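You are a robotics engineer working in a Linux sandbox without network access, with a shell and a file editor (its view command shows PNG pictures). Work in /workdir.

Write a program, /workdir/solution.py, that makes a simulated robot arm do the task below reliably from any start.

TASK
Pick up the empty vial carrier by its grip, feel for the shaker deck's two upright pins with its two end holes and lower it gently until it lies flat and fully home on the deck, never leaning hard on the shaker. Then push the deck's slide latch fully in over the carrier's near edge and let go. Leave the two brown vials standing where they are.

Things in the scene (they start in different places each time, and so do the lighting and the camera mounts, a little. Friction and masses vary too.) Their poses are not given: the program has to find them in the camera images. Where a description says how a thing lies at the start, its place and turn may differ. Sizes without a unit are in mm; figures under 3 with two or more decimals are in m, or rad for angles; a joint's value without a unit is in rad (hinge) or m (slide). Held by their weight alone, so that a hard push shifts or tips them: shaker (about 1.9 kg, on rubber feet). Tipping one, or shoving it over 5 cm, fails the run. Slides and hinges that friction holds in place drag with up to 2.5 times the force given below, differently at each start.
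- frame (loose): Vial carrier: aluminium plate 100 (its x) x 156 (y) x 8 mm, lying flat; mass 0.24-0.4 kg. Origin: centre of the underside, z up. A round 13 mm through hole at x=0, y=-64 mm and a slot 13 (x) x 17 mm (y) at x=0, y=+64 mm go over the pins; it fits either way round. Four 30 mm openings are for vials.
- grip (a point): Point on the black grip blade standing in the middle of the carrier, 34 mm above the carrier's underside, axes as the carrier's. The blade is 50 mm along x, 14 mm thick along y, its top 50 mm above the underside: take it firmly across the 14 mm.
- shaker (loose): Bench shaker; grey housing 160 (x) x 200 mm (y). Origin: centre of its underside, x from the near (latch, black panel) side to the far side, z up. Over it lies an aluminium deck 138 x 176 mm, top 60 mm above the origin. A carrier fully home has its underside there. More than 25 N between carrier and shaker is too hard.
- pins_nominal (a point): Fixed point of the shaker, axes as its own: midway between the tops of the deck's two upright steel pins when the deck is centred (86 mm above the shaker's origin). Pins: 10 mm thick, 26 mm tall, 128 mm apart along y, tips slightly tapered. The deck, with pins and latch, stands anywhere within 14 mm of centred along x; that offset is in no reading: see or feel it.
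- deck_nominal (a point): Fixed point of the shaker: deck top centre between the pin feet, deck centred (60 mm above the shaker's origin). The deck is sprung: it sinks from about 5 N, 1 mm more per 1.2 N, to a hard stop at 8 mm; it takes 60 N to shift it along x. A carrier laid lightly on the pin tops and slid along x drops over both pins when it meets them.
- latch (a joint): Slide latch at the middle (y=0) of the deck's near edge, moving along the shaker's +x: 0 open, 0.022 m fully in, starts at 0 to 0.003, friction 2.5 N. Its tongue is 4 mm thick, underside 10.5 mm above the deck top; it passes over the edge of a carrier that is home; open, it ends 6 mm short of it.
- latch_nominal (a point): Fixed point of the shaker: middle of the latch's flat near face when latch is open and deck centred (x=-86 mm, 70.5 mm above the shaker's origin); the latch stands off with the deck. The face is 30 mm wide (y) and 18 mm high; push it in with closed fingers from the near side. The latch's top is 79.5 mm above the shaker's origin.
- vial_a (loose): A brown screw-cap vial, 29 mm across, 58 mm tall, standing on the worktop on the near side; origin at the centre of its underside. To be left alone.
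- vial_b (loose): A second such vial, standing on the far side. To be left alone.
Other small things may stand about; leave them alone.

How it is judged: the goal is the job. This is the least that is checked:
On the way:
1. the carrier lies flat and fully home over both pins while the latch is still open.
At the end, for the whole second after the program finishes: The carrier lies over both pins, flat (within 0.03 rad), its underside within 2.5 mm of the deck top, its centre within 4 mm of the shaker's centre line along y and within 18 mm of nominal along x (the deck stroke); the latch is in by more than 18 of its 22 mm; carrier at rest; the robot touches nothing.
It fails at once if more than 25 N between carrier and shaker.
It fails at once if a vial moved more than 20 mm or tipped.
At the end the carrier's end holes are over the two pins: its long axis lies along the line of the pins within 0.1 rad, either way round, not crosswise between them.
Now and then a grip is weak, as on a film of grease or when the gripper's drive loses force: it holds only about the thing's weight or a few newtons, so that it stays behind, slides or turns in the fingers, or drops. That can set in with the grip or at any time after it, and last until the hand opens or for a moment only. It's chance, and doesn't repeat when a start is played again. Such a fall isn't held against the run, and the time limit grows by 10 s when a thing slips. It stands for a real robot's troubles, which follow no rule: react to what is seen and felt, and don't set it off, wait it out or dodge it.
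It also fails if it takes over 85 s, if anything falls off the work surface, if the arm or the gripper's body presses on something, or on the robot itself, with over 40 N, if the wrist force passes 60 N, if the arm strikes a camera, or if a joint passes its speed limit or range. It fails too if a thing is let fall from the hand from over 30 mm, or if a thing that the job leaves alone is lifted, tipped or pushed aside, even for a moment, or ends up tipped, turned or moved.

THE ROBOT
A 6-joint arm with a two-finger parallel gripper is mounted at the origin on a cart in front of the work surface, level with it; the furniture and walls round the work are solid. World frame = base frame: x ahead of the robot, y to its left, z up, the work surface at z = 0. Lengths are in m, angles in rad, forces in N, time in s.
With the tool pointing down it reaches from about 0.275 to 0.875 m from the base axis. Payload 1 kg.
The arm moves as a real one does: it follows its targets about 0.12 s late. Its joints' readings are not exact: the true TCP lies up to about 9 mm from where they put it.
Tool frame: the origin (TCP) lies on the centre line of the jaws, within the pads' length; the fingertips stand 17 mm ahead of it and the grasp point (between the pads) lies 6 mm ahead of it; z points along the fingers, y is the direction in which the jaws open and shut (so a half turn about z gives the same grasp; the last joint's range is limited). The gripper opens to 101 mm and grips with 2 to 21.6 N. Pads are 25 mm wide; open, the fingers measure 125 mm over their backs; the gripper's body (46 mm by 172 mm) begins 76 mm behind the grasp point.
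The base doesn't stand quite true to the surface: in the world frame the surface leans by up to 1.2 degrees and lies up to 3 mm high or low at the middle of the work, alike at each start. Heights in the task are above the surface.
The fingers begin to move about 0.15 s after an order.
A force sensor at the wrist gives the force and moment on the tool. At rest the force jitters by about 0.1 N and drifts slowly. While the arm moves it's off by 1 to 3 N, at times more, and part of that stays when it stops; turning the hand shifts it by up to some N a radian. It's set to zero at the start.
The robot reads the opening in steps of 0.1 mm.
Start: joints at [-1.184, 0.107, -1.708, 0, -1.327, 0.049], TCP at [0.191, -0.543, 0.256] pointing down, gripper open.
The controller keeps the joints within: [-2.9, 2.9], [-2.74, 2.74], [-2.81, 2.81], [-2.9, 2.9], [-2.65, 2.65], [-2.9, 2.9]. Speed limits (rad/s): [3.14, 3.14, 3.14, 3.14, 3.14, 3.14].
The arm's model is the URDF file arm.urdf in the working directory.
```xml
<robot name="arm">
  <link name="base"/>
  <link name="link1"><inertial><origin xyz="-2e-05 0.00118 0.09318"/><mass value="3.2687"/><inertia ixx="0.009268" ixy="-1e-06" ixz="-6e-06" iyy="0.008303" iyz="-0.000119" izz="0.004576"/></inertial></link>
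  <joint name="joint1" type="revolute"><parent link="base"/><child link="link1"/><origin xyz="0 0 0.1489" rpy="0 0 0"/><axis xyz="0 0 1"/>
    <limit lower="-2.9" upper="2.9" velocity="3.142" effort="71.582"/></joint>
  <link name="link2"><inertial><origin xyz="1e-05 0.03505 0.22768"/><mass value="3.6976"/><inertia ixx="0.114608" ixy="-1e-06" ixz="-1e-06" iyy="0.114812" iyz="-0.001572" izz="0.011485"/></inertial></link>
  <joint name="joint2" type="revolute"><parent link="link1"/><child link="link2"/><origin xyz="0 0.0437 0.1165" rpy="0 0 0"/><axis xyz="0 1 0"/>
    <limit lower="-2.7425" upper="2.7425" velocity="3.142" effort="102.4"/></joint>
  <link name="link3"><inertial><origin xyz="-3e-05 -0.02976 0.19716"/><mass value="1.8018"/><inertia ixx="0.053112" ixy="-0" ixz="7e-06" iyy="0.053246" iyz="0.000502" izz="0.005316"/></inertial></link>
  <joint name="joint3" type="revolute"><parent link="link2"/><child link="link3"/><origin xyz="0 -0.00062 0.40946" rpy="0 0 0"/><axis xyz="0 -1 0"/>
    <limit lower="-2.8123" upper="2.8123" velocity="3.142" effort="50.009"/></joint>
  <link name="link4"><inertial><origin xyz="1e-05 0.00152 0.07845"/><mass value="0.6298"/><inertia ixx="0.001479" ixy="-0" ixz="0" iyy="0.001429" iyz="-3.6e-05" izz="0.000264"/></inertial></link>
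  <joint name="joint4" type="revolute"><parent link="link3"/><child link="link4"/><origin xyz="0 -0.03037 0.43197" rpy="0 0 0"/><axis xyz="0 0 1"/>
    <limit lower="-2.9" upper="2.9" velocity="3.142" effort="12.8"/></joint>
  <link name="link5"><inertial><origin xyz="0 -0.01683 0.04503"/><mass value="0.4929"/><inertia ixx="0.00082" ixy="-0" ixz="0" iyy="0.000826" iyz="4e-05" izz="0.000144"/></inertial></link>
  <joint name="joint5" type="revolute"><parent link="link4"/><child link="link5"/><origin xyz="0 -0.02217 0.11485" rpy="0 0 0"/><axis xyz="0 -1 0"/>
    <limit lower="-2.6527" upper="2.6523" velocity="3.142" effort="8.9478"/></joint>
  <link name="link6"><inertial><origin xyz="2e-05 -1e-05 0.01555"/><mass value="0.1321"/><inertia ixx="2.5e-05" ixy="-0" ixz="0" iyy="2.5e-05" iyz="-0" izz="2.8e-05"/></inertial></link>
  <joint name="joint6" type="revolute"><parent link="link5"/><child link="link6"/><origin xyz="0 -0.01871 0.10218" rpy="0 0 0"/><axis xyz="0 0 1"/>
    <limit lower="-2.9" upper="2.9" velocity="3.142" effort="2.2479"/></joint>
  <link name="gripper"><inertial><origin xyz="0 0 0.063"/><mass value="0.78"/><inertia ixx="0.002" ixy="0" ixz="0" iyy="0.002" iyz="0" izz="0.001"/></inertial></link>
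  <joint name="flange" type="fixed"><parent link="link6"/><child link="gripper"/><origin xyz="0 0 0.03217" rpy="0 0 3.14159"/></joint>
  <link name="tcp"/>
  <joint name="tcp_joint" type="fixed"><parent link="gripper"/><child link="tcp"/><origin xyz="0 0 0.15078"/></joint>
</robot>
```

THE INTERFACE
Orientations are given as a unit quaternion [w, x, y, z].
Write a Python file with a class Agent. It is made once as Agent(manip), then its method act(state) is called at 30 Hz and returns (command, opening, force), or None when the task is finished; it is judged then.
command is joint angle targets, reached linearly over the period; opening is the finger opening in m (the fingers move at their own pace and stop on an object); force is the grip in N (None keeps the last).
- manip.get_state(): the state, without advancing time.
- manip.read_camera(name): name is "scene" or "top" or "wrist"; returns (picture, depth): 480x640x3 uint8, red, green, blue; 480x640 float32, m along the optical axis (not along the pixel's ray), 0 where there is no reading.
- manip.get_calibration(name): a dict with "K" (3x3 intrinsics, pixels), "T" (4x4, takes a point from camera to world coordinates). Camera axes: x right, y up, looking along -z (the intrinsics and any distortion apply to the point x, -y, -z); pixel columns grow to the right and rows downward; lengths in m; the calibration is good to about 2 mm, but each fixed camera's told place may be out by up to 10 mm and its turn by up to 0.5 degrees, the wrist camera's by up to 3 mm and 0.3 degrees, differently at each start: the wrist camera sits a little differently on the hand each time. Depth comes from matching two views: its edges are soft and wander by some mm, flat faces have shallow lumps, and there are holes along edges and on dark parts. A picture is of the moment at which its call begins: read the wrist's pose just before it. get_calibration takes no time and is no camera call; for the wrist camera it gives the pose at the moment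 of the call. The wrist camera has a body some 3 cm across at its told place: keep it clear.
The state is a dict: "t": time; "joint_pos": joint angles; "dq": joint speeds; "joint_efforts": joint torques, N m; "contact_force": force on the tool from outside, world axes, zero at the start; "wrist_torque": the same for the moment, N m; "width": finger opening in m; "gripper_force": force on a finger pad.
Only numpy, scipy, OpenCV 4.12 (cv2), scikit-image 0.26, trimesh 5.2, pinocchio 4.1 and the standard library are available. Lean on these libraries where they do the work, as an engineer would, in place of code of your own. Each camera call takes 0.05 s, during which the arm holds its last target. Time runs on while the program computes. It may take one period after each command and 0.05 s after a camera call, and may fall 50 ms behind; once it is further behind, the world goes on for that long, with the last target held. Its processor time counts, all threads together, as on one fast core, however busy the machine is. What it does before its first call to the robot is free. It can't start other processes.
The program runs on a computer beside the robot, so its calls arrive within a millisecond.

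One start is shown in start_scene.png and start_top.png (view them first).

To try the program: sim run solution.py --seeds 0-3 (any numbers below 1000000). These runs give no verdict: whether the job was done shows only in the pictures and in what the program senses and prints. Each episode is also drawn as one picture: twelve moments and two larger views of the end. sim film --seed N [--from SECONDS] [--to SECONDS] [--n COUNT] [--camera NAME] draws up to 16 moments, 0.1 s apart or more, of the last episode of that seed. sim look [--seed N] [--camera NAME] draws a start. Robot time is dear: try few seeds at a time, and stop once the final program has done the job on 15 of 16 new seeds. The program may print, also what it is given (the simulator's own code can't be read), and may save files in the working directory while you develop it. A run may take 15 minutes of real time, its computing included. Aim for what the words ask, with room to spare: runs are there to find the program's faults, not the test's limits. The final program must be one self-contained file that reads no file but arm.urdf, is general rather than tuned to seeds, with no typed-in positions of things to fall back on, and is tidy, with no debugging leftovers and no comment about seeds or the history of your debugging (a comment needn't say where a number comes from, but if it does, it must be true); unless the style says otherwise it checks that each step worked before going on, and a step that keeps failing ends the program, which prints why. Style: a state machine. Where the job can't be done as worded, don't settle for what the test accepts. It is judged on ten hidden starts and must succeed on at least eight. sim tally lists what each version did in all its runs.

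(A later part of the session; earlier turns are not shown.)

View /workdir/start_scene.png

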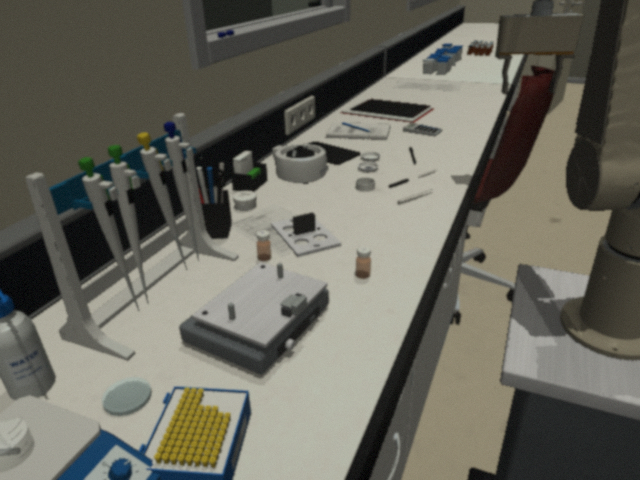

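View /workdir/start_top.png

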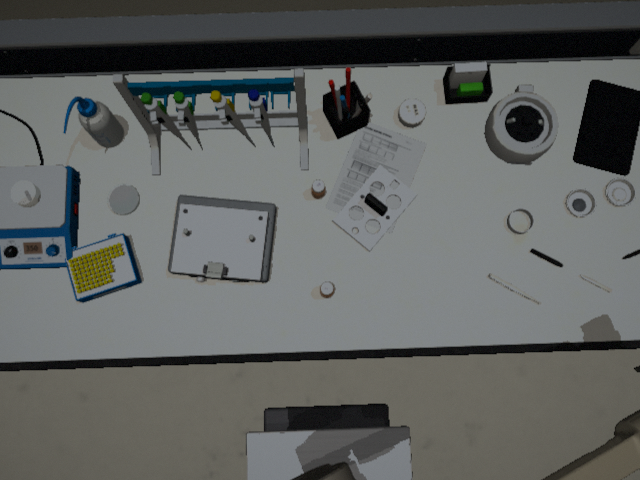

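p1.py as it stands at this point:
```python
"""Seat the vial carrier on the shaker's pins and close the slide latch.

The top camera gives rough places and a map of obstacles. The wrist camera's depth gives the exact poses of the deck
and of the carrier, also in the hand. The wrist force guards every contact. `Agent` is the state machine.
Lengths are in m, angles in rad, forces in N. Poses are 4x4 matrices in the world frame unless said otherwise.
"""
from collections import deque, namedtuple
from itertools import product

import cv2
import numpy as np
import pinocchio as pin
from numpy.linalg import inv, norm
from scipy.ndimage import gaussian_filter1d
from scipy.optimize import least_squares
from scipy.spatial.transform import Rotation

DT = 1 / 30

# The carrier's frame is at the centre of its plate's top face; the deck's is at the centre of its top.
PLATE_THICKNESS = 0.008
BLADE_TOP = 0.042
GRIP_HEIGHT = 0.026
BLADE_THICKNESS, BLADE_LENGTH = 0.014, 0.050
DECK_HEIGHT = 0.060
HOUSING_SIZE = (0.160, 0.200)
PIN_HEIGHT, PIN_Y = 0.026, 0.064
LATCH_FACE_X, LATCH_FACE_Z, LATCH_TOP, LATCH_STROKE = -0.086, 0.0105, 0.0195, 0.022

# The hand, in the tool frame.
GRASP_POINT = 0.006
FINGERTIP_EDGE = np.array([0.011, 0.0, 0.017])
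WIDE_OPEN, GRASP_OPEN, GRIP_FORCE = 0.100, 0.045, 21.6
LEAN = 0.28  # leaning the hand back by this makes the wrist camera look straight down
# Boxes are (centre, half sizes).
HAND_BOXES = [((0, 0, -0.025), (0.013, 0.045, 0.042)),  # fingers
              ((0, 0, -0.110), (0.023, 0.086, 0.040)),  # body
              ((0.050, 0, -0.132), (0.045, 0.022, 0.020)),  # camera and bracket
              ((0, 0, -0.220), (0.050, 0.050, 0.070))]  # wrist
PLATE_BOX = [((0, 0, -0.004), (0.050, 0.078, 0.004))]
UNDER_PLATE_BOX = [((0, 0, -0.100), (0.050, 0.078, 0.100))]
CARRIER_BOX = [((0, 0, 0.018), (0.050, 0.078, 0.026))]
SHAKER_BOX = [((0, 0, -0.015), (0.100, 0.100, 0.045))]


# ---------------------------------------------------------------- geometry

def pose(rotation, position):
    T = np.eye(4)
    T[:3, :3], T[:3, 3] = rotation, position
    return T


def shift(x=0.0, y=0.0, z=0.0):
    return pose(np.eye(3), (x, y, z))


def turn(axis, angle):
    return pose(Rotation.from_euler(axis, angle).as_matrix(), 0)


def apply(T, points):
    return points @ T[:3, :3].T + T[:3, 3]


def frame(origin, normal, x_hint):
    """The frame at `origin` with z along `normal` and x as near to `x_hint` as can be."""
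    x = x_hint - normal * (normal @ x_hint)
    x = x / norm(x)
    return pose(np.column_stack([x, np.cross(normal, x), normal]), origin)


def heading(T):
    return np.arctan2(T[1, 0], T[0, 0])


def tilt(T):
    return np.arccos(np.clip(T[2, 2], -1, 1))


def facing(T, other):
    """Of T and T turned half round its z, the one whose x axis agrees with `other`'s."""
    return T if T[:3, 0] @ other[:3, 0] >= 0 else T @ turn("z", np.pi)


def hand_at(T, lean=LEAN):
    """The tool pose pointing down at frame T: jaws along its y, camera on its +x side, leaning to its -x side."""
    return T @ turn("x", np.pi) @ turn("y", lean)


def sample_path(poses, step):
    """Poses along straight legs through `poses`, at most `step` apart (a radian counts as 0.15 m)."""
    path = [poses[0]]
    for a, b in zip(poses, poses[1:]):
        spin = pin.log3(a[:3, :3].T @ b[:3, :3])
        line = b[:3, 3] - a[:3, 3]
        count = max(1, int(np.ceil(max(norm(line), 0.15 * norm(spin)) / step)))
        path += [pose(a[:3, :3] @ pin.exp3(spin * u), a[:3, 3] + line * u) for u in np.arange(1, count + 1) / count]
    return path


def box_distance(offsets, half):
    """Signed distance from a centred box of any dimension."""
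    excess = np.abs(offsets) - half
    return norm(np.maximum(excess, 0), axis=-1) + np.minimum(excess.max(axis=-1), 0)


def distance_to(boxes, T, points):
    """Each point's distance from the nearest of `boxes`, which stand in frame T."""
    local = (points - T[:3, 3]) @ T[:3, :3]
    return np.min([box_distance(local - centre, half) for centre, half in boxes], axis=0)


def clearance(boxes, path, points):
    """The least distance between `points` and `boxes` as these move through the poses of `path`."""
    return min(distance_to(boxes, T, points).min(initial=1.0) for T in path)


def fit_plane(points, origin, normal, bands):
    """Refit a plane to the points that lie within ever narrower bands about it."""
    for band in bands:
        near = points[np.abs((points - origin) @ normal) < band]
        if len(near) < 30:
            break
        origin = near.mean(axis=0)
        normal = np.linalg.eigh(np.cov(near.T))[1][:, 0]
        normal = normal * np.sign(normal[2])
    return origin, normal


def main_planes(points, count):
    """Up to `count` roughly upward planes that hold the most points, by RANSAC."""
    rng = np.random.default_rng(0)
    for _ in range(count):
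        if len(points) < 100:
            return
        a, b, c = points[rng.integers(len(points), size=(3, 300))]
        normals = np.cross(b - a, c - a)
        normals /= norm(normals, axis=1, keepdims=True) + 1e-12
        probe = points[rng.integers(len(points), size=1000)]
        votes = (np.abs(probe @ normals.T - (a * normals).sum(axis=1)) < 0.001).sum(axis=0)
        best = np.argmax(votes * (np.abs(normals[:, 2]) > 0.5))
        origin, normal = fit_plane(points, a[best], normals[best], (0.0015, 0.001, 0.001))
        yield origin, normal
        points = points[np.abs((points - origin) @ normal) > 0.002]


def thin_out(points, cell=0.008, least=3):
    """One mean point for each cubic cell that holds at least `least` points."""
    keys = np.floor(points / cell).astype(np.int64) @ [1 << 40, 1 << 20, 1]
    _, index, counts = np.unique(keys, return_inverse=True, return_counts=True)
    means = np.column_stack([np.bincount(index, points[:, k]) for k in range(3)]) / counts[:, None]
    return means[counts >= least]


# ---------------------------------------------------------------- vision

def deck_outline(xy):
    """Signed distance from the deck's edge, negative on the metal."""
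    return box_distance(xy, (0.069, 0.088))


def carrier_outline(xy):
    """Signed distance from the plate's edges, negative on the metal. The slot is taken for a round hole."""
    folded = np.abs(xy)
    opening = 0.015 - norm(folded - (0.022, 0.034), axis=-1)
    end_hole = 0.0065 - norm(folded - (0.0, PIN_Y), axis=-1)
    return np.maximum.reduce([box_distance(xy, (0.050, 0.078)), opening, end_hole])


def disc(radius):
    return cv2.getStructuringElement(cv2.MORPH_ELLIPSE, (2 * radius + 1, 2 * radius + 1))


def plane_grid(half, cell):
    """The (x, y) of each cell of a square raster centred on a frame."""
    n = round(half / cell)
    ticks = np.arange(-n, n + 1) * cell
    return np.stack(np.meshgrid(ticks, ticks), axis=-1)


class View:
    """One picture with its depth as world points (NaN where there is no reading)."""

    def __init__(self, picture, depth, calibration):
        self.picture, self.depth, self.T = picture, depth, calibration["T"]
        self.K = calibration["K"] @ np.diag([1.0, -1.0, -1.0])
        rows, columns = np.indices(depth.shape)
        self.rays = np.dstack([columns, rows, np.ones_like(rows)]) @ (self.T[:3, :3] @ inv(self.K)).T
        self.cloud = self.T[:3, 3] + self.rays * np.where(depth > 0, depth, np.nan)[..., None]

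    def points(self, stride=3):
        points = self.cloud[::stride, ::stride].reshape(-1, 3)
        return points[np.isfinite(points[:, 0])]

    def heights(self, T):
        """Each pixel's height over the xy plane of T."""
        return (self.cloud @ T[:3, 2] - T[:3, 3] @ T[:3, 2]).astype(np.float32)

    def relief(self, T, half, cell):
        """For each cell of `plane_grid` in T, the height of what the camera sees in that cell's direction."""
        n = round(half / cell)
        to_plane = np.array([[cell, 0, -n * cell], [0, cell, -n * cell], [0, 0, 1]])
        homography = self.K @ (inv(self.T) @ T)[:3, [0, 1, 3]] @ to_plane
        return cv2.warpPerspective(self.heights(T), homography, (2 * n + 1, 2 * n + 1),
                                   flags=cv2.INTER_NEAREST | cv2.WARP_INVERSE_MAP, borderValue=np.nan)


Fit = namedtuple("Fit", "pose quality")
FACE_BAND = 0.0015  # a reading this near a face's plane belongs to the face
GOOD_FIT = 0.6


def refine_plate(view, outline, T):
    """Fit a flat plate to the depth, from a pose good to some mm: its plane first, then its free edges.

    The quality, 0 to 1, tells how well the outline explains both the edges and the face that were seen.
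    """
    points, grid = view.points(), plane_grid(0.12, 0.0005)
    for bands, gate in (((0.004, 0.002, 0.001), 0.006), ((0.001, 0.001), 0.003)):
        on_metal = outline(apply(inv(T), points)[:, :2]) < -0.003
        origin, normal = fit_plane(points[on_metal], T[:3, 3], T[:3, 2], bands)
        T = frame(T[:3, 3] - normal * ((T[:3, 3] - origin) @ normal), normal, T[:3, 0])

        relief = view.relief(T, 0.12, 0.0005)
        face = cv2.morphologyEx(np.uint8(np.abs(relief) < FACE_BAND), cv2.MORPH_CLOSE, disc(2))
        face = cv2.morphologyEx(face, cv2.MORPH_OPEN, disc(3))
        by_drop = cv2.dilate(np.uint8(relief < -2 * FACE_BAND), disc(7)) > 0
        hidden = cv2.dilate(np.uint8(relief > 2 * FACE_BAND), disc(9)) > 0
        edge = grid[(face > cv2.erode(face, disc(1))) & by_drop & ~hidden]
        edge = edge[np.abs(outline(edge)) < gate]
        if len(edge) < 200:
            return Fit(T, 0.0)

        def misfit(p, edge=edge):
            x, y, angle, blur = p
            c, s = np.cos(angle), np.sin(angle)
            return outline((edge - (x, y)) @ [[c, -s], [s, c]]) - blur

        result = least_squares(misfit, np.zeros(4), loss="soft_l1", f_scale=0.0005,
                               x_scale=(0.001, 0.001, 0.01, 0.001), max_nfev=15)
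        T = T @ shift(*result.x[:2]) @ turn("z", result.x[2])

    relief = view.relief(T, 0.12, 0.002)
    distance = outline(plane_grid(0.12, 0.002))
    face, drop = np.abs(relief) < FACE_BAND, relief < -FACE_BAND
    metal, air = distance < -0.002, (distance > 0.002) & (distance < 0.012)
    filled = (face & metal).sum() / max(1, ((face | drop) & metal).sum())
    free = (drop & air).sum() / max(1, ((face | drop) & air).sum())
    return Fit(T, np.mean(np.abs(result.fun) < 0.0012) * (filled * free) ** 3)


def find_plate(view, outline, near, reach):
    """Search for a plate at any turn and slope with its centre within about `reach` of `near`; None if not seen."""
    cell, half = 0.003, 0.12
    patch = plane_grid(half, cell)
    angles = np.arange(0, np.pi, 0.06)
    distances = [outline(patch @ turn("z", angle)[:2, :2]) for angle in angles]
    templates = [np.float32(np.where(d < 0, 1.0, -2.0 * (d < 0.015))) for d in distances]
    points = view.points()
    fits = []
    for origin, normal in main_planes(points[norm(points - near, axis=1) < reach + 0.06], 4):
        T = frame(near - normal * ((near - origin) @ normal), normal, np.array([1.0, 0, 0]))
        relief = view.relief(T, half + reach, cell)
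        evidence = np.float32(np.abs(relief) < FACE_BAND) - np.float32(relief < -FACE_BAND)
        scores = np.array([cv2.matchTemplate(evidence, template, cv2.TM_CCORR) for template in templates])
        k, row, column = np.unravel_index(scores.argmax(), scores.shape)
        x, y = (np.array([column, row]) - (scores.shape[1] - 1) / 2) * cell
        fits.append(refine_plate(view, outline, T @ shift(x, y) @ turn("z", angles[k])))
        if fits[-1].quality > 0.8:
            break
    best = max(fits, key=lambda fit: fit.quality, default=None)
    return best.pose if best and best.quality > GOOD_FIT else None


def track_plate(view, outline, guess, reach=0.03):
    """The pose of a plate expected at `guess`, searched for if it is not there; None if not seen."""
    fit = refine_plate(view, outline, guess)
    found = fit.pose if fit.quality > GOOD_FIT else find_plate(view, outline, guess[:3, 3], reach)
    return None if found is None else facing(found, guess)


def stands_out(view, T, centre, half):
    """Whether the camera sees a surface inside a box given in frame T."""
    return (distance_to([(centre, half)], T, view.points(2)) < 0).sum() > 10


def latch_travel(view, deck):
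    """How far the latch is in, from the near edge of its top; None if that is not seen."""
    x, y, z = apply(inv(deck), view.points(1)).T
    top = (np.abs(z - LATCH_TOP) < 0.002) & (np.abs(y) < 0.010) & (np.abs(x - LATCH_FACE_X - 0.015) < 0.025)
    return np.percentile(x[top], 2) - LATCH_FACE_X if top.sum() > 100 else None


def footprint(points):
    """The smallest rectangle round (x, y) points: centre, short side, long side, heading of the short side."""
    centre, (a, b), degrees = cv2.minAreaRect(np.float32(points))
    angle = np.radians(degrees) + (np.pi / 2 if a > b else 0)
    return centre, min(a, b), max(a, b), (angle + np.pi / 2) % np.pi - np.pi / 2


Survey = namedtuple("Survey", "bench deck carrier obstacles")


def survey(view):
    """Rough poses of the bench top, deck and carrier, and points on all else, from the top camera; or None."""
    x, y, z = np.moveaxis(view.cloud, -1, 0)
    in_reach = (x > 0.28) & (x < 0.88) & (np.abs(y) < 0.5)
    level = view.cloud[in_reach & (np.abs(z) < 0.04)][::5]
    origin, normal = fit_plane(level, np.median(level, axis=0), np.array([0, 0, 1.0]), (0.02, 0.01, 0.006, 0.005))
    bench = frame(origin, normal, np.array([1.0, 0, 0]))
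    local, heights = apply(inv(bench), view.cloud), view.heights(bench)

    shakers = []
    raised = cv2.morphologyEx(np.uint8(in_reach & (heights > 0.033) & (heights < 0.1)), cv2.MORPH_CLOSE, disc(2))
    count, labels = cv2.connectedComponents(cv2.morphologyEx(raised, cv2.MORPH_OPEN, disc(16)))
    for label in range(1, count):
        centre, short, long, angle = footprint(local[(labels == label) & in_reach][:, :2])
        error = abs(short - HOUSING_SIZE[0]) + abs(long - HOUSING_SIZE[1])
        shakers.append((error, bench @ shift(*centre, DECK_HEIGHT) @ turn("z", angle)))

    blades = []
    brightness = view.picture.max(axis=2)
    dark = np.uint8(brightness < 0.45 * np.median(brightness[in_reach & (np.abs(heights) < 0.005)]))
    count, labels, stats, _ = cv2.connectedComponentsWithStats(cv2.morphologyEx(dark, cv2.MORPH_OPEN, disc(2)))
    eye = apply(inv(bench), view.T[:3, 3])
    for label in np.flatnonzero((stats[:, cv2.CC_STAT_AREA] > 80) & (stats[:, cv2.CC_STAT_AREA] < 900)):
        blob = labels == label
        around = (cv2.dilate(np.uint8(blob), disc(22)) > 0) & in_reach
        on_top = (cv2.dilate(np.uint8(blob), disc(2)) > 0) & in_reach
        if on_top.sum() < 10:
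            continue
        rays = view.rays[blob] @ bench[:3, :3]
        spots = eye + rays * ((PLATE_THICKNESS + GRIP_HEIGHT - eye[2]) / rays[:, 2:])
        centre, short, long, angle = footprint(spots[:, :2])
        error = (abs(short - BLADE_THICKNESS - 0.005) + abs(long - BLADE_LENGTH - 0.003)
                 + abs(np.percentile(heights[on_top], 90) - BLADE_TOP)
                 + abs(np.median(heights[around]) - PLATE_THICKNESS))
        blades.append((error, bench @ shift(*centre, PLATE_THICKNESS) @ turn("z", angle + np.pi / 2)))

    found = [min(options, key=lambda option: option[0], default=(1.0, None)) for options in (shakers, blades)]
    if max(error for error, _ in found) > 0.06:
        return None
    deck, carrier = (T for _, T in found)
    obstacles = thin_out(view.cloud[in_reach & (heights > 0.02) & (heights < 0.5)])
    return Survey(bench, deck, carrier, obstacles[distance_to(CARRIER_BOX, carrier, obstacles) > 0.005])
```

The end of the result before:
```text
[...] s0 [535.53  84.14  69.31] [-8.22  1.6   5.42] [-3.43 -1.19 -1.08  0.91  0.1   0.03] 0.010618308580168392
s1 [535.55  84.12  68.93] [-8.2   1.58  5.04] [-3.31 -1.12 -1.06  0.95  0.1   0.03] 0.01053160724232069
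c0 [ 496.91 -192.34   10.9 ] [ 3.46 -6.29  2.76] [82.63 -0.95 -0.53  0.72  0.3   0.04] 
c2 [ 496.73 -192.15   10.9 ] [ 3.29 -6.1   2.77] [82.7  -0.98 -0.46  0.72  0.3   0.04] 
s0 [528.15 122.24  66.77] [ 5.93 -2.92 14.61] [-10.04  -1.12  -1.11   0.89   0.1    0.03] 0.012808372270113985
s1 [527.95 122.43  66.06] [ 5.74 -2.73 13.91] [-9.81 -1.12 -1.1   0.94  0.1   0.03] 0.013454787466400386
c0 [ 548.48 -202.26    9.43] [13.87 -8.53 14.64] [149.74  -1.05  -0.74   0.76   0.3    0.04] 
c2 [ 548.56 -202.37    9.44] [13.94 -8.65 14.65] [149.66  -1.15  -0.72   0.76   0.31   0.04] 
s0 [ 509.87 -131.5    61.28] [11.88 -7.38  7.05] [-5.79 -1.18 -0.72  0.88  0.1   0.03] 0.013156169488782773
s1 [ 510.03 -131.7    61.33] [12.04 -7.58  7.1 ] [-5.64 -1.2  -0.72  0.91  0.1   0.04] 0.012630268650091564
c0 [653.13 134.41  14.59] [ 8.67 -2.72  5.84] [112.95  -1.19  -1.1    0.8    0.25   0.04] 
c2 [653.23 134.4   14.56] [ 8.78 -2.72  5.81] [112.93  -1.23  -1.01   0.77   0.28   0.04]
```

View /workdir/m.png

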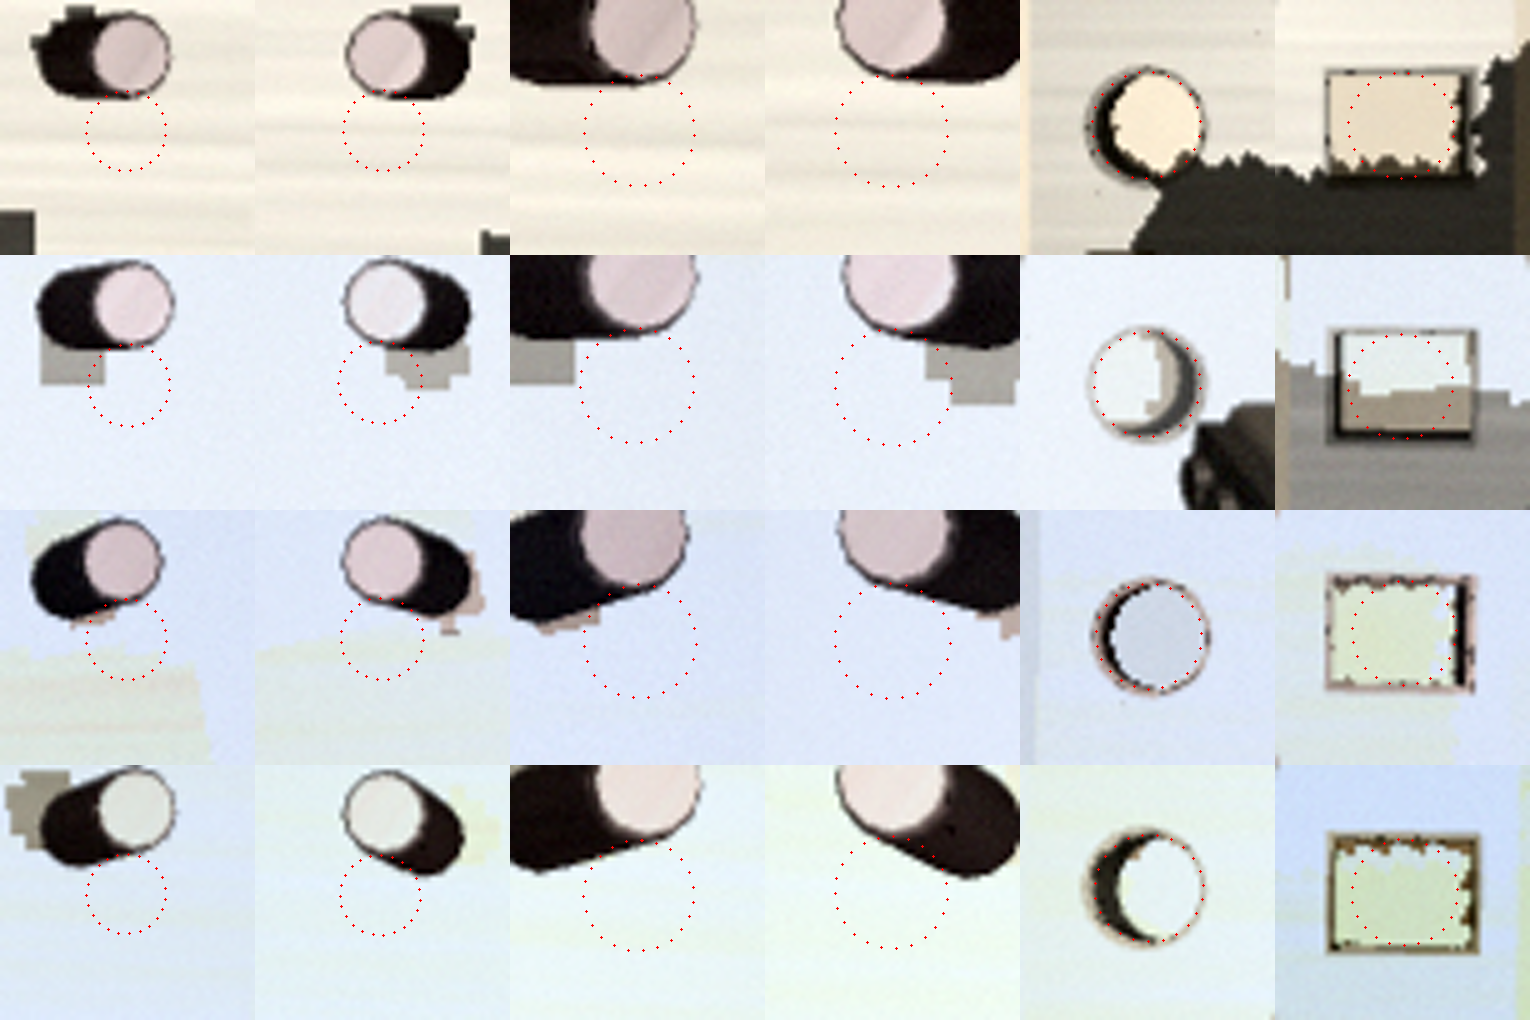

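```bash
cd /workdir; cat > t2.py <<'E'
from p1 import *
import pickle,glob
from scipy.ndimage import map_coordinates,gaussian_filter
from scipy.optimize import minimize
np.set_printoptions(precision=2,suppress=True,linewidth=200)
def ring(V,T,c,h,r,span=.003):
    g=gaussian_filter(V.picture.mean(2),.5);a=np.linspace(0,6.28,60,endpoint=False);M=V.K@(inv(V.T)@T)[:3]
    def sm(x,y,r):
        P=np.c_[x+r*np.cos(a),y+r*np.sin(a),a*0+h,a*0+1]@M.T;return map_coordinates(g,[P[:,1]/P[:,2],P[:,0]/P[:,2]],order=1)
    f=lambda p:-np.sqrt(np.maximum(sm(p[0],p[1],p[2]-.0007)-sm(*p),0)+1).mean()
    b=min(((c[0]+x,c[1]+y,r) for x in np.arange(-span,span,.0004) for y in np.arange(-span,span,.0004)),key=f)
    return minimize(lambda p:f(p/1e3),np.array(b)*1e3,method='Nelder-Mead',options=dict(initial_simplex=np.array(b)*1e3+np.r_[np.zeros((1,3)),np.eye(3)*.3])).x
if __name__=='__main__':
  for f in sorted(glob.glob('d/l*.pkl')):
    o=pickle.load(open(f,'rb'));s=survey(View(*o['top']))
    for k in('s0','s1'):
        V=View(*o[k][:3]);T=facing(find_plate(V,deck_outline,s.deck[:3,3],.04),s.deck)
        print(k,[ring(V,T,(.009,y),.026,.005) for y in(-.064,.064)])
    V=View(*o['c0'][:3]);T=find_plate(V,carrier_outline,s.carrier[:3,3],.04)
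    r=V.relief(T,.12,.0005);G=plane_grid(.12,.0005);n,L=cv2.connectedComponents(cv2.morphologyEx(np.uint8(r<-.004),cv2.MORPH_CLOSE,disc(2)))
    print([np.r_[G[L==i].mean(0)*1e3,np.sqrt((L==i).sum()/4/np.pi)] for i in range(1,n) if 100<(L==i).sum()<4000])
E
OMP_NUM_THREADS=1 python3 t2.py
```

```text
s0 [array([  8.52, -64.08,   4.34]), array([ 8.46, 63.46,  4.36])]
s1 [array([  8.45, -63.8 ,   4.34]), array([ 8.94, 63.79,  4.38])]
[array([  0.71, -63.08,   5.65]), array([ 21.5 , -33.27,  14.7 ]), array([-22.24, -33.82,  14.87]), array([22.18, 33.73, 14.74]), array([-21.58,  33.48,  14.93]), array([-0.04, 63.98,  8.63])]
s0 [array([  8.84, -63.74,   4.36]), array([ 8.66, 63.45,  4.41])]
s1 [array([  8.65, -63.69,   4.37]), array([ 8.68, 63.52,  4.4 ])]
[array([  0.74, -62.19,   5.66]), array([-21.45, -33.26,  14.71]), array([ 21.85, -33.4 ,  14.56]), array([22.57, 33.82, 14.62]), array([-21.98,  34.25,  14.19]), array([ 0.94, 62.99,  8.69])]
s0 [array([  8.66, -63.43,   4.3 ]), array([ 8.53, 63.35,  4.32])]
s1 [array([  8.51, -63.48,   4.32]), array([ 8.86, 63.3 ,  4.34])]
[array([ -0.11, -63.18,   5.77]), array([ 21.93, -33.15,  14.86]), array([-21.38, -33.31,  14.74]), array([22.04, 33.09, 15.26]), array([-21.73,  33.9 ,  14.83]), array([-0.35, 63.13,  7.81])]
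s0 [array([  9.56, -64.4 ,   4.37]), array([ 9.12, 63.68,  4.42])]
s1 [array([  9.16, -64.03,   4.38]), array([ 9.04, 64.09,  4.41])]
[array([ -0.21, -63.49,   6.32]), array([-21.77, -33.78,  14.16]), array([ 21.05, -34.41,  14.06]), array([-21.67,  34.39,  14.72]), array([21.33, 34.51, 14.85]), array([ 0.09, 64.16,  8.46])]
```

```bash
cd /workdir; python3 - <<'E'
s=open('p1.py').read()
s=s.replace('''    """Signed distance from the deck's edge, negative on the metal."""
    return box_distance(xy, (0.069, 0.088))''','''    """Signed distance from the deck's edge, negative on the metal. Its middle lies 9 mm short of the pins' line."""
    return box_distance(xy + (0.009, 0.0), (0.069, 0.088))''')
s=s.replace("the deck's is at the centre of its top.","the deck's is on its top, midway between the pins.")
s=s.replace('''def find_plate(view, outline, near, reach):
    """Search for a plate at any turn and slope with its centre within about `reach` of `near`; None if not seen."""''','''def find_plate(view, outline, guess, reach):
    """Search for a plate at any slope, within a quarter turn and about `reach` of `guess`; None if not seen."""
    near = guess[:3, 3]''')
s=s.replace("np.arange(0, np.pi, 0.06)","np.arange(-np.pi / 2, np.pi / 2, 0.06)")
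s=s.replace("normal, np.array([1.0, 0, 0]))\n        relief","normal, guess[:3, 0])\n        relief")
s=s.replace('''    found = fit.pose if fit.quality > GOOD_FIT else find_plate(view, outline, guess[:3, 3], reach)
    return None if found is None else facing(found, guess)''','''    return fit.pose if fit.quality > GOOD_FIT else find_plate(view, outline, guess, reach)''')
s=s.replace("from collections import deque, namedtuple","from collections import Counter, deque, namedtuple")
s=s.replace("def thin_out(points, cell=0.008, least=3)","def thin_out(points, cell=0.010, least=4)")
s=s.replace('''def clearance(boxes, path, points):
    """The least distance between `points` and `boxes` as these move through the poses of `path`."""
    return min(distance_to(boxes, T, points).min(initial=1.0) for T in path)
''','''def clearances(boxes, path, points):
    """For each pose of `path`, the distance between `boxes` standing there and the nearest of `points`."""
    return np.array([distance_to(boxes, T, points[norm(points[:, :2] - T[:2, 3], axis=1) < 0.2]).min(initial=1.0)
                     for T in path])


def crowding(gaps):
    """A cost for passing close by things: nothing beyond 30 mm, 1 for each sample that touches."""
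    return np.sum(np.maximum(0, 1 - gaps / 0.03) ** 3)


def plate_shift(a, b):
    """The farthest that a corner of the carrier's plate moves between two poses."""
    corners = np.array(list(product((-0.050, 0.050), (-0.078, 0.078), (0.0,))))
    return norm(apply(a, corners) - apply(b, corners), axis=1).max()
''')
s=s.replace('''    def heights(self, T):''','''    def solid_points(self):
        """Thinned points, without those that float between a near and a far surface."""
        smooth = cv2.morphologyEx(self.depth, cv2.MORPH_GRADIENT, disc(2)) < 0.008
        return thin_out(self.cloud[::2, ::2][(smooth & (self.depth > 0))[::2, ::2]])

    def depth_at(self, points):
        """The depth read in the direction of each point, and the pixel (rows, columns) it is read from."""
        u, v, w = self.K @ apply(inv(self.T), points).T
        pixels = tuple(np.clip(np.rint(c / w).astype(int), 0, n - 1) for c, n in zip((v, u), self.depth.shape))
        return self.depth[pixels], w, pixels

    def heights(self, T):''')
open('p1.py','w').write(s)
E
cat > p2.py <<'E'


# ---------------------------------------------------------------- the arm

class Failure(Exception):
    """The job cannot go on."""


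class Robot:
    """The arm, the hand and their senses. Methods that take time are generators that yield once per period."""

    def __init__(self, manip):
        self.manip = manip
        self.model = pin.buildModelFromUrdf("arm.urdf")
        self.data = self.model.createData()
        self.tcp = self.model.getFrameId("tcp")
        self.state = self.target = None
        self.opening = WIDE_OPEN
        self.forces = deque(maxlen=6)
        self.camera_offset = 0.0

    def update(self, state):
        self.state = state
        self.forces.append(np.array(state["contact_force"]))
        if self.target is None:
            self.target = np.array(state["joint_pos"])

    def force(self, samples=3):
        return np.mean(list(self.forces)[-samples:], axis=0)

    def forward(self, q):
        pin.framesForwardKinematics(self.model, self.data, np.asarray(q))
        return self.data.oMf[self.tcp].homogeneous.copy()

    def aimed(self):
        """The tool pose last ordered."""
        return self.forward(self.target)

    def reached(self):
        """The tool pose by the joints' readings."""
        return self.forward(self.state["joint_pos"])

    def solve(self, path):
        """Joint angles along a path of close tool poses that starts near the target; None if out of range."""
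        q, joints = self.target, []
        for T in path:
            for _ in range(20):
                now = self.forward(q)
                error = np.r_[T[:3, 3] - now[:3, 3], pin.log3(T[:3, :3] @ now[:3, :3].T)]
                if np.abs(error).max() < 1e-6:
                    break
                J = pin.computeFrameJacobian(self.model, self.data, q, self.tcp, pin.LOCAL_WORLD_ALIGNED)
                q = q + np.clip(J.T @ np.linalg.solve(J @ J.T + 1e-6 * np.eye(6), error), -0.3, 0.3)
            if np.abs(error).max() > 1e-4 or np.any(np.abs(q) > self.model.upperPositionLimit - 0.1):
                return None
            joints.append(q)
        return np.array(joints)

    def can_follow(self, poses):
        return self.solve(sample_path([self.aimed(), *poses], 0.04)) is not None

    def move(self, *poses, speed=0.25, until=None):
        """Move the tool through `poses` with a smooth start and stop. Returns False if `until()` cut it short."""
        path = sample_path([self.aimed(), *poses], 0.008)
        joints = self.solve(path)
        if joints is None:
            raise Failure("a move is out of the arm's reach")
        distances = norm(np.diff([T[:3, 3] for T in path], axis=0), axis=1)
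        legs = np.maximum(distances / speed, np.abs(np.diff(joints, axis=0)).max(axis=1) / 1.1)
        progress = np.r_[0, np.cumsum(legs + 1e-6)]
        u = np.linspace(0, 1, int((progress[-1] + 0.3) / DT) + 2)
        clock = progress[-1] * np.r_[0, 0, u * u * (3 - 2 * u), 1, 1, 1, 1]
        course = np.column_stack([np.interp(clock, progress, angles) for angles in joints.T])
        start_force = self.force()
        for self.target in gaussian_filter1d(course, 1.0, axis=0, mode="nearest"):
            yield
            if until and until():
                return False
            if norm(self.force() - start_force) > 20:
                self.target = np.array(self.state["joint_pos"])
                raise Failure("the hand ran into something")
        return True

    def step(self, offset):
        """Shift the target by a small world offset during one period."""
        joints = self.solve([shift(*offset) @ self.aimed()])
        if joints is None:
            raise Failure("a move is out of the arm's reach")
        self.target = joints[0]
        yield

    def wait(self, seconds):
        for _ in range(round(seconds / DT)):
            yield

    def rest_force(self):
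        """Come to rest and return the force there, as the zero for the next contact."""
        yield from self.wait(0.3)
        return self.force(4)

    def set_jaws(self, opening):
        """Order an opening and return the width at which the fingers come to rest."""
        self.opening = opening
        yield from self.wait(0.3)
        widths = deque(maxlen=4)
        for _ in range(round(2.0 / DT)):
            widths.append(self.state["width"])
            if len(widths) == widths.maxlen and np.ptp(widths) < 0.0003:
                break
            yield
        return self.state["width"]

    def look(self, settle=0.2):
        """Let the arm settle and return the wrist camera's view, with the tool pose it was taken from."""
        yield from self.wait(settle)
        tool = self.forward(self.manip.get_state()["joint_pos"])
        camera = self.manip.get_calibration("wrist")
        camera = dict(camera, T=shift(*(-self.camera_offset * tool[:3, 1])) @ camera["T"])
        return View(*self.manip.read_camera("wrist"), camera), tool

    def centre_camera(self):
        """Correct the wrist camera's told place along the jaws, by where it sees the two open fingers."""
        view, tool = yield from self.look(0)
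        x, y, z = apply(inv(tool), view.points(1)).T
        tips = (np.abs(x) < 0.02) & (np.abs(y) < 0.07) & (np.abs(z) < 0.01)
        if min((tips & (y > 0)).sum(), (tips & (y < 0)).sum()) > 50:
            self.camera_offset += (np.median(y[tips & (y > 0)]) + np.median(y[tips & (y < 0)])) / 2


class SlipWatch:
    """Tells whether the carrier has moved in the hand since `view`, by the jaws' width and the plate's depth."""

    def __init__(self, robot, view, carrier):
        spots = plane_grid(0.08, 0.006).reshape(-1, 2)
        spots = spots[carrier_outline(spots) < -0.004]
        read, expected, (rows, columns) = view.depth_at(apply(carrier, np.c_[spots, np.zeros(len(spots))]))
        seen = np.abs(read - expected) < 0.002
        self.robot, self.pixels, self.depths, self.calls = robot, (rows[seen], columns[seen]), read[seen], 0

    def __call__(self):
        self.calls += 1
        if self.robot.state["width"] < BLADE_THICKNESS - 0.004:
            return True
        if self.calls % 6:
            return False
        depths = self.robot.manip.read_camera("wrist")[1][self.pixels]
        return np.mean((depths > 0) & (np.abs(depths - self.depths) > SLIP)) > 0.3


# ---------------------------------------------------------------- the job

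SLIP = 0.004  # a larger movement of the plate in the hand is a slip
PRESS = 5.0  # about where the sprung deck begins to give
HOVER = PLATE_THICKNESS + PIN_HEIGHT + 0.014  # the carrier's height over the deck while it is carried
MAX_VISITS = 6


class Agent:
    """The state machine. Each state is a generator method that does one step, checks it and names the next state.

    survey > view_deck > view_carrier > grasp > lift > carry > align > lower > release > view_carrier > push_latch
    > check_latch. A carrier caught on the pin tops goes through `feel`; one that slips, through `put_down`.
    """

    def __init__(self, manip):
        self.robot = Robot(manip)
        self.machine = self.run()
        self.bench = self.deck = self.carrier = None
        self.obstacles = self.nearby = None  # points from the top camera; points from the last view of the carrier
        self.map_aligned = False
        self.pick_place = self.in_hand = self.watch = self.hanging_force = self.latch = None

    def act(self, state):
        self.robot.update(state)
        try:
            next(self.machine)
        except StopIteration:
            return None
        return self.robot.target, self.robot.opening, GRIP_FORCE

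    def run(self):
        state, visits = self.survey, Counter()
        try:
            while state:
                name = state.__name__
                visits[name] += 1
                if visits[name] > MAX_VISITS:
                    raise Failure(f"still not done after {MAX_VISITS} tries")
                self.report(name)
                state = yield from state()
            self.report("done: the carrier is home and the latch is in")
        except Failure as failure:
            self.report(f"gave up in {name}: {failure}")

    def report(self, text):
        print(f"{self.robot.state['t']:5.1f} s  {text}")

    # -- helpers

    def level(self, T, height):
        """T laid parallel to the bench at `height` over it."""
        normal = self.bench[:3, 2]
        rise = height - (T[:3, 3] - self.bench[:3, 3]) @ normal
        return frame(T[:3, 3] + rise * normal, normal, T[:3, 0])

    def all_obstacles(self):
        return np.vstack([self.obstacles, self.nearby])

    def tool_for(self, carrier):
        return carrier @ inv(self.in_hand)

    def underside_height(self):
        """The held carrier's height over the deck, by the joints' readings."""
        return (inv(self.deck) @ self.robot.reached() @ self.in_hand)[2, 3] - PLATE_THICKNESS

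    def is_home(self):
        x, y, z = (inv(self.deck) @ self.carrier)[:3, 3]
        relative = inv(self.deck) @ facing(self.carrier, self.deck)
        return (abs(x) < 0.004 and abs(y) < 0.004 and abs(z - PLATE_THICKNESS) < 0.002
                and tilt(relative) < 0.025 and abs(heading(relative)) < 0.06)

    def measure_in_hand(self, settle=0.2):
        """Measure the carrier's pose in the hand. Returns how far it has moved there, or None if it is not held."""
        view, tool = yield from self.robot.look(settle)
        expected = tool @ self.in_hand
        held = abs(self.robot.state["width"] - BLADE_THICKNESS) < 0.004
        seen = track_plate(view, carrier_outline, expected) if held else None
        self.carrier = expected if seen is None else seen
        if seen is None:
            return None
        self.in_hand = inv(tool) @ seen
        self.watch = SlipWatch(self.robot, view, seen)
        return plate_shift(expected, seen)

    def refresh_deck(self, view):
        """Follow the deck if it is seen to have moved; a view with the carrier in the way is too coarse for less."""
        fit = refine_plate(view, deck_outline, self.deck)
        if fit.quality > GOOD_FIT and plate_shift(fit.pose, self.deck) > 0.003:
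            self.deck = fit.pose
        return fit.pose if fit.quality > GOOD_FIT else self.deck

    def plan_grasp(self):
        """The way to the blade, as three tool poses, that keeps the hand clearest of other things; or None."""
        points, options = self.all_obstacles(), []
        for side, lean in product((0, np.pi), (LEAN, 0.1, 0.45, 0.6, 0.75)):
            grip = self.carrier @ turn("z", side) @ shift(z=GRIP_HEIGHT)
            grasp = hand_at(grip, lean) @ shift(z=-GRASP_POINT)
            above = shift(*(0.038 * grip[:3, 2])) @ grasp
            seating = [hand_at(self.deck @ shift(z=z + GRIP_HEIGHT), lean) for z in (PLATE_THICKNESS, HOVER)]
            cost = 3 * abs(lean - LEAN) + 0.2 * abs(heading(grip)) + crowding(clearances(HAND_BOXES[1:], seating, points))
            for back in (0.0, 0.06):
                way = [shift(x=-back, z=0.06) @ above, above, grasp]
                if abs(heading(grip)) > 2.4 or not self.robot.can_follow(way):
                    continue
                gaps = np.r_[clearances(HAND_BOXES, sample_path([self.robot.aimed(), way[0]], 0.04), points),
                             clearances(HAND_BOXES, sample_path(way, 0.02), points)]
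                options.append((cost + back + crowding(gaps), gaps.min(), way))
                if gaps.min() > 0.03:
                    break
        return min(options, key=lambda option: option[0], default=None)

    def plan_carry(self):
        """Tool poses to above the pins that keep clear of other things and, where they can, not over the vials."""
        points = self.all_obstacles()
        small_things = points[distance_to(SHAKER_BOX, self.deck, points) > 0.01]

        def cost(route):
            path = sample_path(route, 0.025)
            return (crowding(clearances(HAND_BOXES, [self.tool_for(T) for T in path], points))
                    + crowding(clearances(PLATE_BOX, path, points))
                    + 0.05 * crowding(np.maximum(clearances(UNDER_PLATE_BOX, path, small_things), 0))
                    + 0.01 * len(path))

        goal = facing(self.deck, self.deck) @ shift(z=HOVER)
        if (goal @ inv(self.in_hand))[:3, 0] @ goal[:3, 0] < 0:
            goal = goal @ turn("z", np.pi)
        start, top = self.carrier, self.level(self.carrier, DECK_HEIGHT + HOVER)
        exits = [[start, shift(z=rise) @ start, shift(x=-back) @ top]
                 for rise, back in ((0, 0), (0, 0.04), (0, 0.08), (0.04, 0.04), (0.04, 0.08))]
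        exit_ = min(exits, key=cost)
        middle = (exit_[-1][:3, 3] + goal[:3, 3]) / 2
        crossings = [[exit_[-1], goal]] + [[exit_[-1], pose(goal[:3, :3], middle + (dx, 0, 0)), goal]
                                           for dx in (-0.09, -0.06, -0.03, 0.0, 0.03, 0.06)]
        return [self.tool_for(T) for T in exit_[1:] + min(crossings, key=cost)[1:]]

    def can_put_down_here(self):
        landing = self.level(self.carrier, PLATE_THICKNESS)
        points = self.all_obstacles()
        return min(clearances(CARRIER_BOX, [landing], points)[0],
                   clearances(HAND_BOXES, [self.tool_for(landing)], points)[0]) > 0.015

    def comply(self, down_speed, sideways=(0.0, 0.0)):
        """One period's motion along the pins that gives way to side forces. Returns the contact force, deck axes."""
        force = (self.robot.force() - self.hanging_force) @ self.deck[:3, :3]
        give = 0.0004 * (force[:2] - np.clip(force[:2], -2.5, 2.5))
        yield from self.robot.step(self.deck[:3, :3] @ np.r_[give + sideways, -down_speed] * DT)
        return force

    # -- states

    def survey(self):
        """Find the bench, shaker and carrier roughly, and map what else stands about."""
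        manip = self.robot.manip
        found = survey(View(*manip.read_camera("top"), manip.get_calibration("top")))
        if found is None:
            self.report("the top camera does not show both the shaker and the carrier")
            yield from self.robot.wait(0.3)
            return self.survey
        self.bench, self.deck, self.carrier, self.obstacles = found
        yield from self.robot.centre_camera()
        return self.view_deck

    def view_deck(self):
        """Measure the deck from near where the hand will later hold the carrier over it."""
        station = hand_at(self.deck @ shift(x=-0.03, z=0.105))
        yield from self.robot.move(shift(x=-0.05, z=0.05) @ station, station, speed=0.35)
        view, _ = yield from self.robot.look(0.3)
        deck = find_plate(view, deck_outline, self.deck, 0.045)
        if deck is None or not all(stands_out(view, deck, (0, y, PIN_HEIGHT), (0.004,) * 3) for y in (-PIN_Y, PIN_Y)):
            self.report("the deck with its two pins is not in view")
            return self.view_deck
        self.deck, self.bench = deck, deck @ shift(z=-DECK_HEIGHT)
        travel = latch_travel(view, deck)
        if travel is None or travel > 0.008:
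            raise Failure("the latch is not seen standing open")
        return self.view_carrier

    def view_carrier(self):
        """Look down at the carrier, wherever it has come to lie, and decide what it needs."""
        robot = self.robot
        robot.opening = WIDE_OPEN
        x, y, z = self.carrier[:3, 3]
        for back, height, reach in ((0.05, 0.17, 0.06), (0.07, 0.25, 0.15)):
            station = hand_at(shift(min(x, 0.65) - back, y, max(height, z + 0.11)) @ turn("z", heading(self.deck)))
            yield from robot.move(station, speed=0.3)
            view, tool = yield from robot.look()
            seen = find_plate(view, carrier_outline, self.carrier, reach)
            if seen is not None:
                break
        else:
            raise Failure("the carrier is not to be seen lying with its face up")
        if not stands_out(view, seen, (0, 0, BLADE_TOP), (0.025, 0.008, 0.006)):
            raise Failure("the carrier's grip does not stand up from it")

        if not self.map_aligned:
            self.obstacles = self.obstacles + (seen[:3, 3] - self.carrier[:3, 3])
            self.map_aligned = True
        self.carrier = seen
        points = view.solid_points()
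        self.nearby = points[(apply(inv(self.bench), points)[:, 2] > 0.015) & (apply(inv(tool), points)[:, 2] > 0.03)
                             & (distance_to(CARRIER_BOX, seen, points) > 0.004)]
        deck = self.refresh_deck(view)
        if self.is_home():
            self.latch = latch_travel(view, deck)
            return self.push_latch
        return self.grasp

    def grasp(self):
        robot = self.robot
        plan = self.plan_grasp()
        if plan is None:
            raise Failure("there is no clear way to the carrier's grip")
        _, gap, (station, above, grasp) = plan
        self.report(f"gap {gap}")
        robot.opening = GRASP_OPEN
        yield from robot.move(station, above)
        zero = yield from robot.rest_force()
        if not (yield from robot.move(grasp, speed=0.06, until=lambda: norm(robot.force() - zero) > 7)):
            self.report("the fingers touched something on the way down")
            yield from robot.move(above, station)
            return self.view_carrier
        yield from robot.set_jaws(0.0)
        self.in_hand = inv(grasp) @ self.carrier
        if (yield from self.measure_in_hand(0.1)) is None:
            self.report("the blade is not between the fingers")
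            return self.release
        self.pick_place = self.carrier
        return self.lift

    def lift(self):
        """Raise the carrier a little and see that it has come along."""
        robot = self.robot
        on_shaker = distance_to(SHAKER_BOX, self.deck, self.carrier[None, :3, 3])[0] < 0.03
        zero = robot.force()
        yield from robot.move(shift(*(self.bench[:3, 2] * (0.034 if on_shaker else 0.018))) @ robot.aimed(), speed=0.05,
                              until=lambda: norm(robot.force() - zero) > 13)
        moved = yield from self.measure_in_hand()
        if moved is None:
            self.report("the carrier has left the hand")
            return self.release
        if moved > SLIP or norm(robot.force() - zero) > 10:
            self.report("the carrier does not come along freely")
            return self.put_down
        return self.carry

    def carry(self):
        if (yield from self.robot.move(*self.plan_carry(), speed=0.22, until=self.watch)):
            return self.align
        self.report("the carrier is slipping")
        if (yield from self.measure_in_hand(0.1)) is None:
            self.report("the carrier has left the hand")
            return self.release
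        if self.can_put_down_here():
            self.pick_place = self.level(self.carrier, PLATE_THICKNESS)
            return self.put_down
        return self.carry

    def put_down(self):
        """Set a slipping carrier down at `pick_place`, to take a new grip."""
        robot = self.robot
        yield from robot.move(shift(z=0.010) @ self.tool_for(self.pick_place), speed=0.15)
        zero = robot.force()
        yield from robot.move(shift(z=-0.002) @ self.tool_for(self.pick_place), speed=0.025,
                              until=lambda: norm(robot.force() - zero) > PRESS)
        self.carrier = self.pick_place
        return self.release

    def align(self):
        """Bring the end holes square over the pins, just above their tops."""
        robot = self.robot
        if (yield from self.measure_in_hand()) is None:
            self.report("the carrier has left the hand")
            return self.release
        goal = facing(self.deck, self.carrier) @ shift(z=PLATE_THICKNESS + PIN_HEIGHT + 0.005)
        yield from robot.move(self.tool_for(goal), speed=0.05)
        yield from robot.wait(0.15)
        yield from robot.move(self.tool_for(goal) @ inv(robot.reached()) @ robot.aimed())
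        self.hanging_force = robot.force(4)
        return self.lower

    def lower(self):
        """Let the carrier down until something bears it, and tell by the height whether that is the deck."""
        robot = self.robot
        while self.underside_height() > -0.006:
            height = self.underside_height()
            force = yield from self.comply(0.018 if 0.007 < height < PIN_HEIGHT - 0.004 else 0.010)
            if force[2] > PRESS or norm(force) > 14 or robot.state["width"] < BLADE_THICKNESS - 0.004:
                break
        if (yield from self.measure_in_hand(0.1)) is None:
            self.report("the carrier has left the hand")
            return self.release
        if self.underside_height() > 0.003:
            self.report(f"the carrier is held up {1000 * self.underside_height():.0f} mm over the deck")
            return self.feel
        for _ in range(round(1.0 / DT)):
            if (yield from self.comply(-0.004))[2] < PRESS:
                break
        return self.release

    def feel(self):
        """Slide the carrier to and fro on the pin tops, under a light press, until it drops over both."""
        offset = np.zeros(2)
        for target in 0.001 * np.array([(3, 0), (-3, 0), (-3, 2), (3, 2), (3, -2), (-3, -2), (-6, 0), (6, 0), (0, 0)]):
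            while norm(target - offset) > 0.0003:
                velocity = 0.006 * (target - offset) / norm(target - offset)
                offset += velocity * DT
                press = (self.robot.force() - self.hanging_force) @ self.deck[:3, 2]
                force = yield from self.comply(np.clip(0.003 * (PRESS - press), -0.01, 0.01), velocity)
                if self.underside_height() < PIN_HEIGHT - 0.005 and force[2] < PRESS:
                    return self.lower
                if norm(force[:2]) > 9:
                    break
        yield from self.robot.move(self.tool_for(facing(self.deck, self.carrier) @ shift(z=HOVER)), speed=0.04)
        return self.align

    def release(self):
        """Open the hand and draw it off the blade."""
        robot = self.robot
        if (yield from robot.set_jaws(GRASP_OPEN)) < GRASP_OPEN - 0.005:
            raise Failure("the hand does not open")
        yield from robot.move(shift(z=0.04) @ robot.aimed(), speed=0.15)
        return self.view_carrier

    def push_latch(self):
        """Push the latch with the front edge of the closed fingertips until it meets its stop."""
        robot = self.robot
        along = self.deck[:3, 0]
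        face = LATCH_FACE_X + min(self.latch or 0.0, 0.015)
        start = hand_at(self.deck @ shift(x=face - 0.012, z=LATCH_FACE_Z + 0.001)) @ shift(*-FINGERTIP_EDGE)
        robot.opening = 0.0
        yield from robot.move(shift(z=0.07) @ start, shift(z=0.03) @ start)
        if (yield from robot.set_jaws(0.0)) > 0.003:
            raise Failure("the fingers do not close")
        zero = robot.force()
        if (yield from robot.move(start, speed=0.06, until=lambda: norm(robot.force() - zero) > 6)):
            zero = yield from robot.rest_force()
            remaining = LATCH_FACE_X + LATCH_STROKE - (face - 0.012)
            while remaining > -0.008 and (zero - robot.force(2)) @ along < 9 and norm(robot.force() - zero) < 14:
                speed = 0.018 if remaining > 0.007 else 0.005
                remaining -= speed * DT
                yield from robot.step(along * speed * DT)
        back = shift(*(-0.008 * along)) @ robot.aimed()
        yield from robot.move(back, speed=0.05)
        yield from robot.move(shift(z=0.06) @ back, speed=0.15)
        return self.check_latch

    def check_latch(self):
        robot = self.robot
        robot.opening = WIDE_OPEN
        yield from robot.move(hand_at(self.deck @ shift(x=-0.06, z=0.105)))
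        yield from robot.set_jaws(WIDE_OPEN)
        view, _ = yield from robot.look(0)
        self.carrier = track_plate(view, carrier_outline, self.carrier)
        self.latch = latch_travel(view, self.refresh_deck(view))
        if self.carrier is None or not self.is_home():
            raise Failure("the carrier is no longer seen lying home")
        if self.latch is None:
            self.report("the latch is not in view")
            return self.check_latch
        self.report(f"the latch is in by {1000 * self.latch:.1f} mm")
        return None if self.latch > LATCH_STROKE - 0.002 else self.push_latch
E
cat > dbg.py <<'E'


import pickle, time as _t
_A=Agent
class Agent(_A):
    def __init__(s,m):
        super().__init__(m);s.L=[];s.V=[];s.name='';s.R=[];r=s.robot;lk=r.look;s.fn=f'/workdir/d/r{_t.time_ns()}.pkl'
        def look(*a):
            v,t=yield from lk(*a)
            s.V.append(dict(name=s.name,t=r.state['t'],view=(v.picture,v.depth,dict(K=v.K@np.diag([1,-1,-1.]),T=v.T)),tool=t,deck=s.deck,carrier=s.carrier,in_hand=s.in_hand));return v,t
        r.look=look
    def report(s,t):
        super().report(t);s.R.append((s.robot.state['t'],t))
        if ' ' not in t:s.name=t
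        if t=='view_deck':print('ID',s.fn[-12:-4],'camoff',round(s.robot.camera_offset*1e3,1),s.deck[:2,3].round(3),s.carrier[:2,3].round(3),round(heading(s.carrier),2))
    def measure_in_hand(s,*a):
        m=yield from super().measure_in_hand(*a)
        if m is not None:
            rel=inv(s.deck)@facing(s.carrier,s.deck)
            print('        moved',round(m*1e3,1),'hand',(s.in_hand[:3,3]*1e3).round(1),'rel',(rel[:3,3]*1e3).round(1),round(heading(rel),3),round(tilt(rel),3),'w',s.robot.state['width'],round(s.robot.state['gripper_force'],1))
        return m
    def act(s,st):
        o=super().act(st);s.L.append((s.name,st,s.robot.target.copy()))
        if o is None: pickle.dump(dict(L=s.L,V=s.V,R=s.R,deck=s.deck,obs=s.obstacles,nearby=s.nearby),open(s.fn,'wb'))
        return o
E
cat p1.py p2.py > solution.py; cat solution.py dbg.py > dev.py; sim run dev.py --seeds 3-4
```

```text
seed 3: ran (33.15 s, 0.72 s of it while the program computed)
  peaks (forces smoothed over 0.04 s; joint_speed as a share of its limit): {'wrist_N': 10.45, 'joint_speed': 0.45}
  printed:
      0.0 s  survey
      0.0 s  view_deck
    ID 46221428 camoff 0.3 [ 0.529 -0.21 ] [0.466 0.123] 2.13
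      2.5 s  view_carrier
      4.5 s  grasp
      4.5 s  gap 0.06996049321679994
            moved 1.6 hand [-8.1 -0.3 32.3] rel [-48.5 339.2 -51.9] -1.033 0.01 w 0.013938 21.6
      8.8 s  lift
            moved 0.1 hand [-8.  -0.2 32.2] rel [-49.2 338.7 -34.3] -1.034 0.008 w 0.013938 21.6
      9.9 s  carry
     14.2 s  align
            moved 0.3 hand [-8.1 -0.2 32.3] rel [-0.3  0.3 47.9] -0.002 0.0 w 0.013938 21.6
     15.9 s  lower
            moved 0.4 hand [-8.1 -0.2 32.2] rel [ 1.5 -0.5  5.8] 0.002 0.001 w 0.013938 21.6
     19.9 s  release
     21.4 s  view_carrier
     22.3 s  push_latch
     30.6 s  check_latch
     31.7 s  the latch is in by 23.1 mm
     31.7 s  done: the carrier is home and the latch is in
seed 4: ran (32.13 s, 0.77 s of it while the program computed)
  peaks (forces smoothed over 0.04 s; joint_speed as a share of its limit): {'wrist_N': 11.06, 'joint_speed': 0.44}
  printed:
      0.0 s  survey
      0.0 s  view_deck
    ID 46332898 camoff 0.1 [0.522 0.125] [ 0.535 -0.194] 2.63
      3.4 s  view_carrier
      5.3 s  grasp
      5.3 s  gap 0.14204835479435482
            moved 1.9 hand [-7.4 -0.  32.7] rel [  67.  -317.2  -52.4] -0.348 0.006 w 0.013938 21.6
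      9.0 s  lift
            moved 0.1 hand [-7.3  0.  32.7] rel [  66.2 -317.2  -35.1] -0.347 0.007 w 0.013938 21.6
     10.2 s  carry
     13.4 s  align
            moved 0.3 hand [-7.4 -0.1 32.7] rel [ 0.1 -0.1 48. ] -0.001 0.0 w 0.013938 21.6
     15.1 s  lower
            moved 0.3 hand [-7.5 -0.1 32.6] rel [1.5 0.4 5.4] 0.001 0.0 w 0.013938 21.6
     19.1 s  release
     20.6 s  view_carrier
     21.5 s  push_latch
     29.6 s  check_latch
     30.7 s  the latch is in by 23.3 mm
     30.7 s  done: the carrier is home and the latch is in
seed 3 drawn, picture: /workdir/pics/film_14_3.png
seed 4 drawn, picture: /workdir/pics/film_14_4.png
2 run
```

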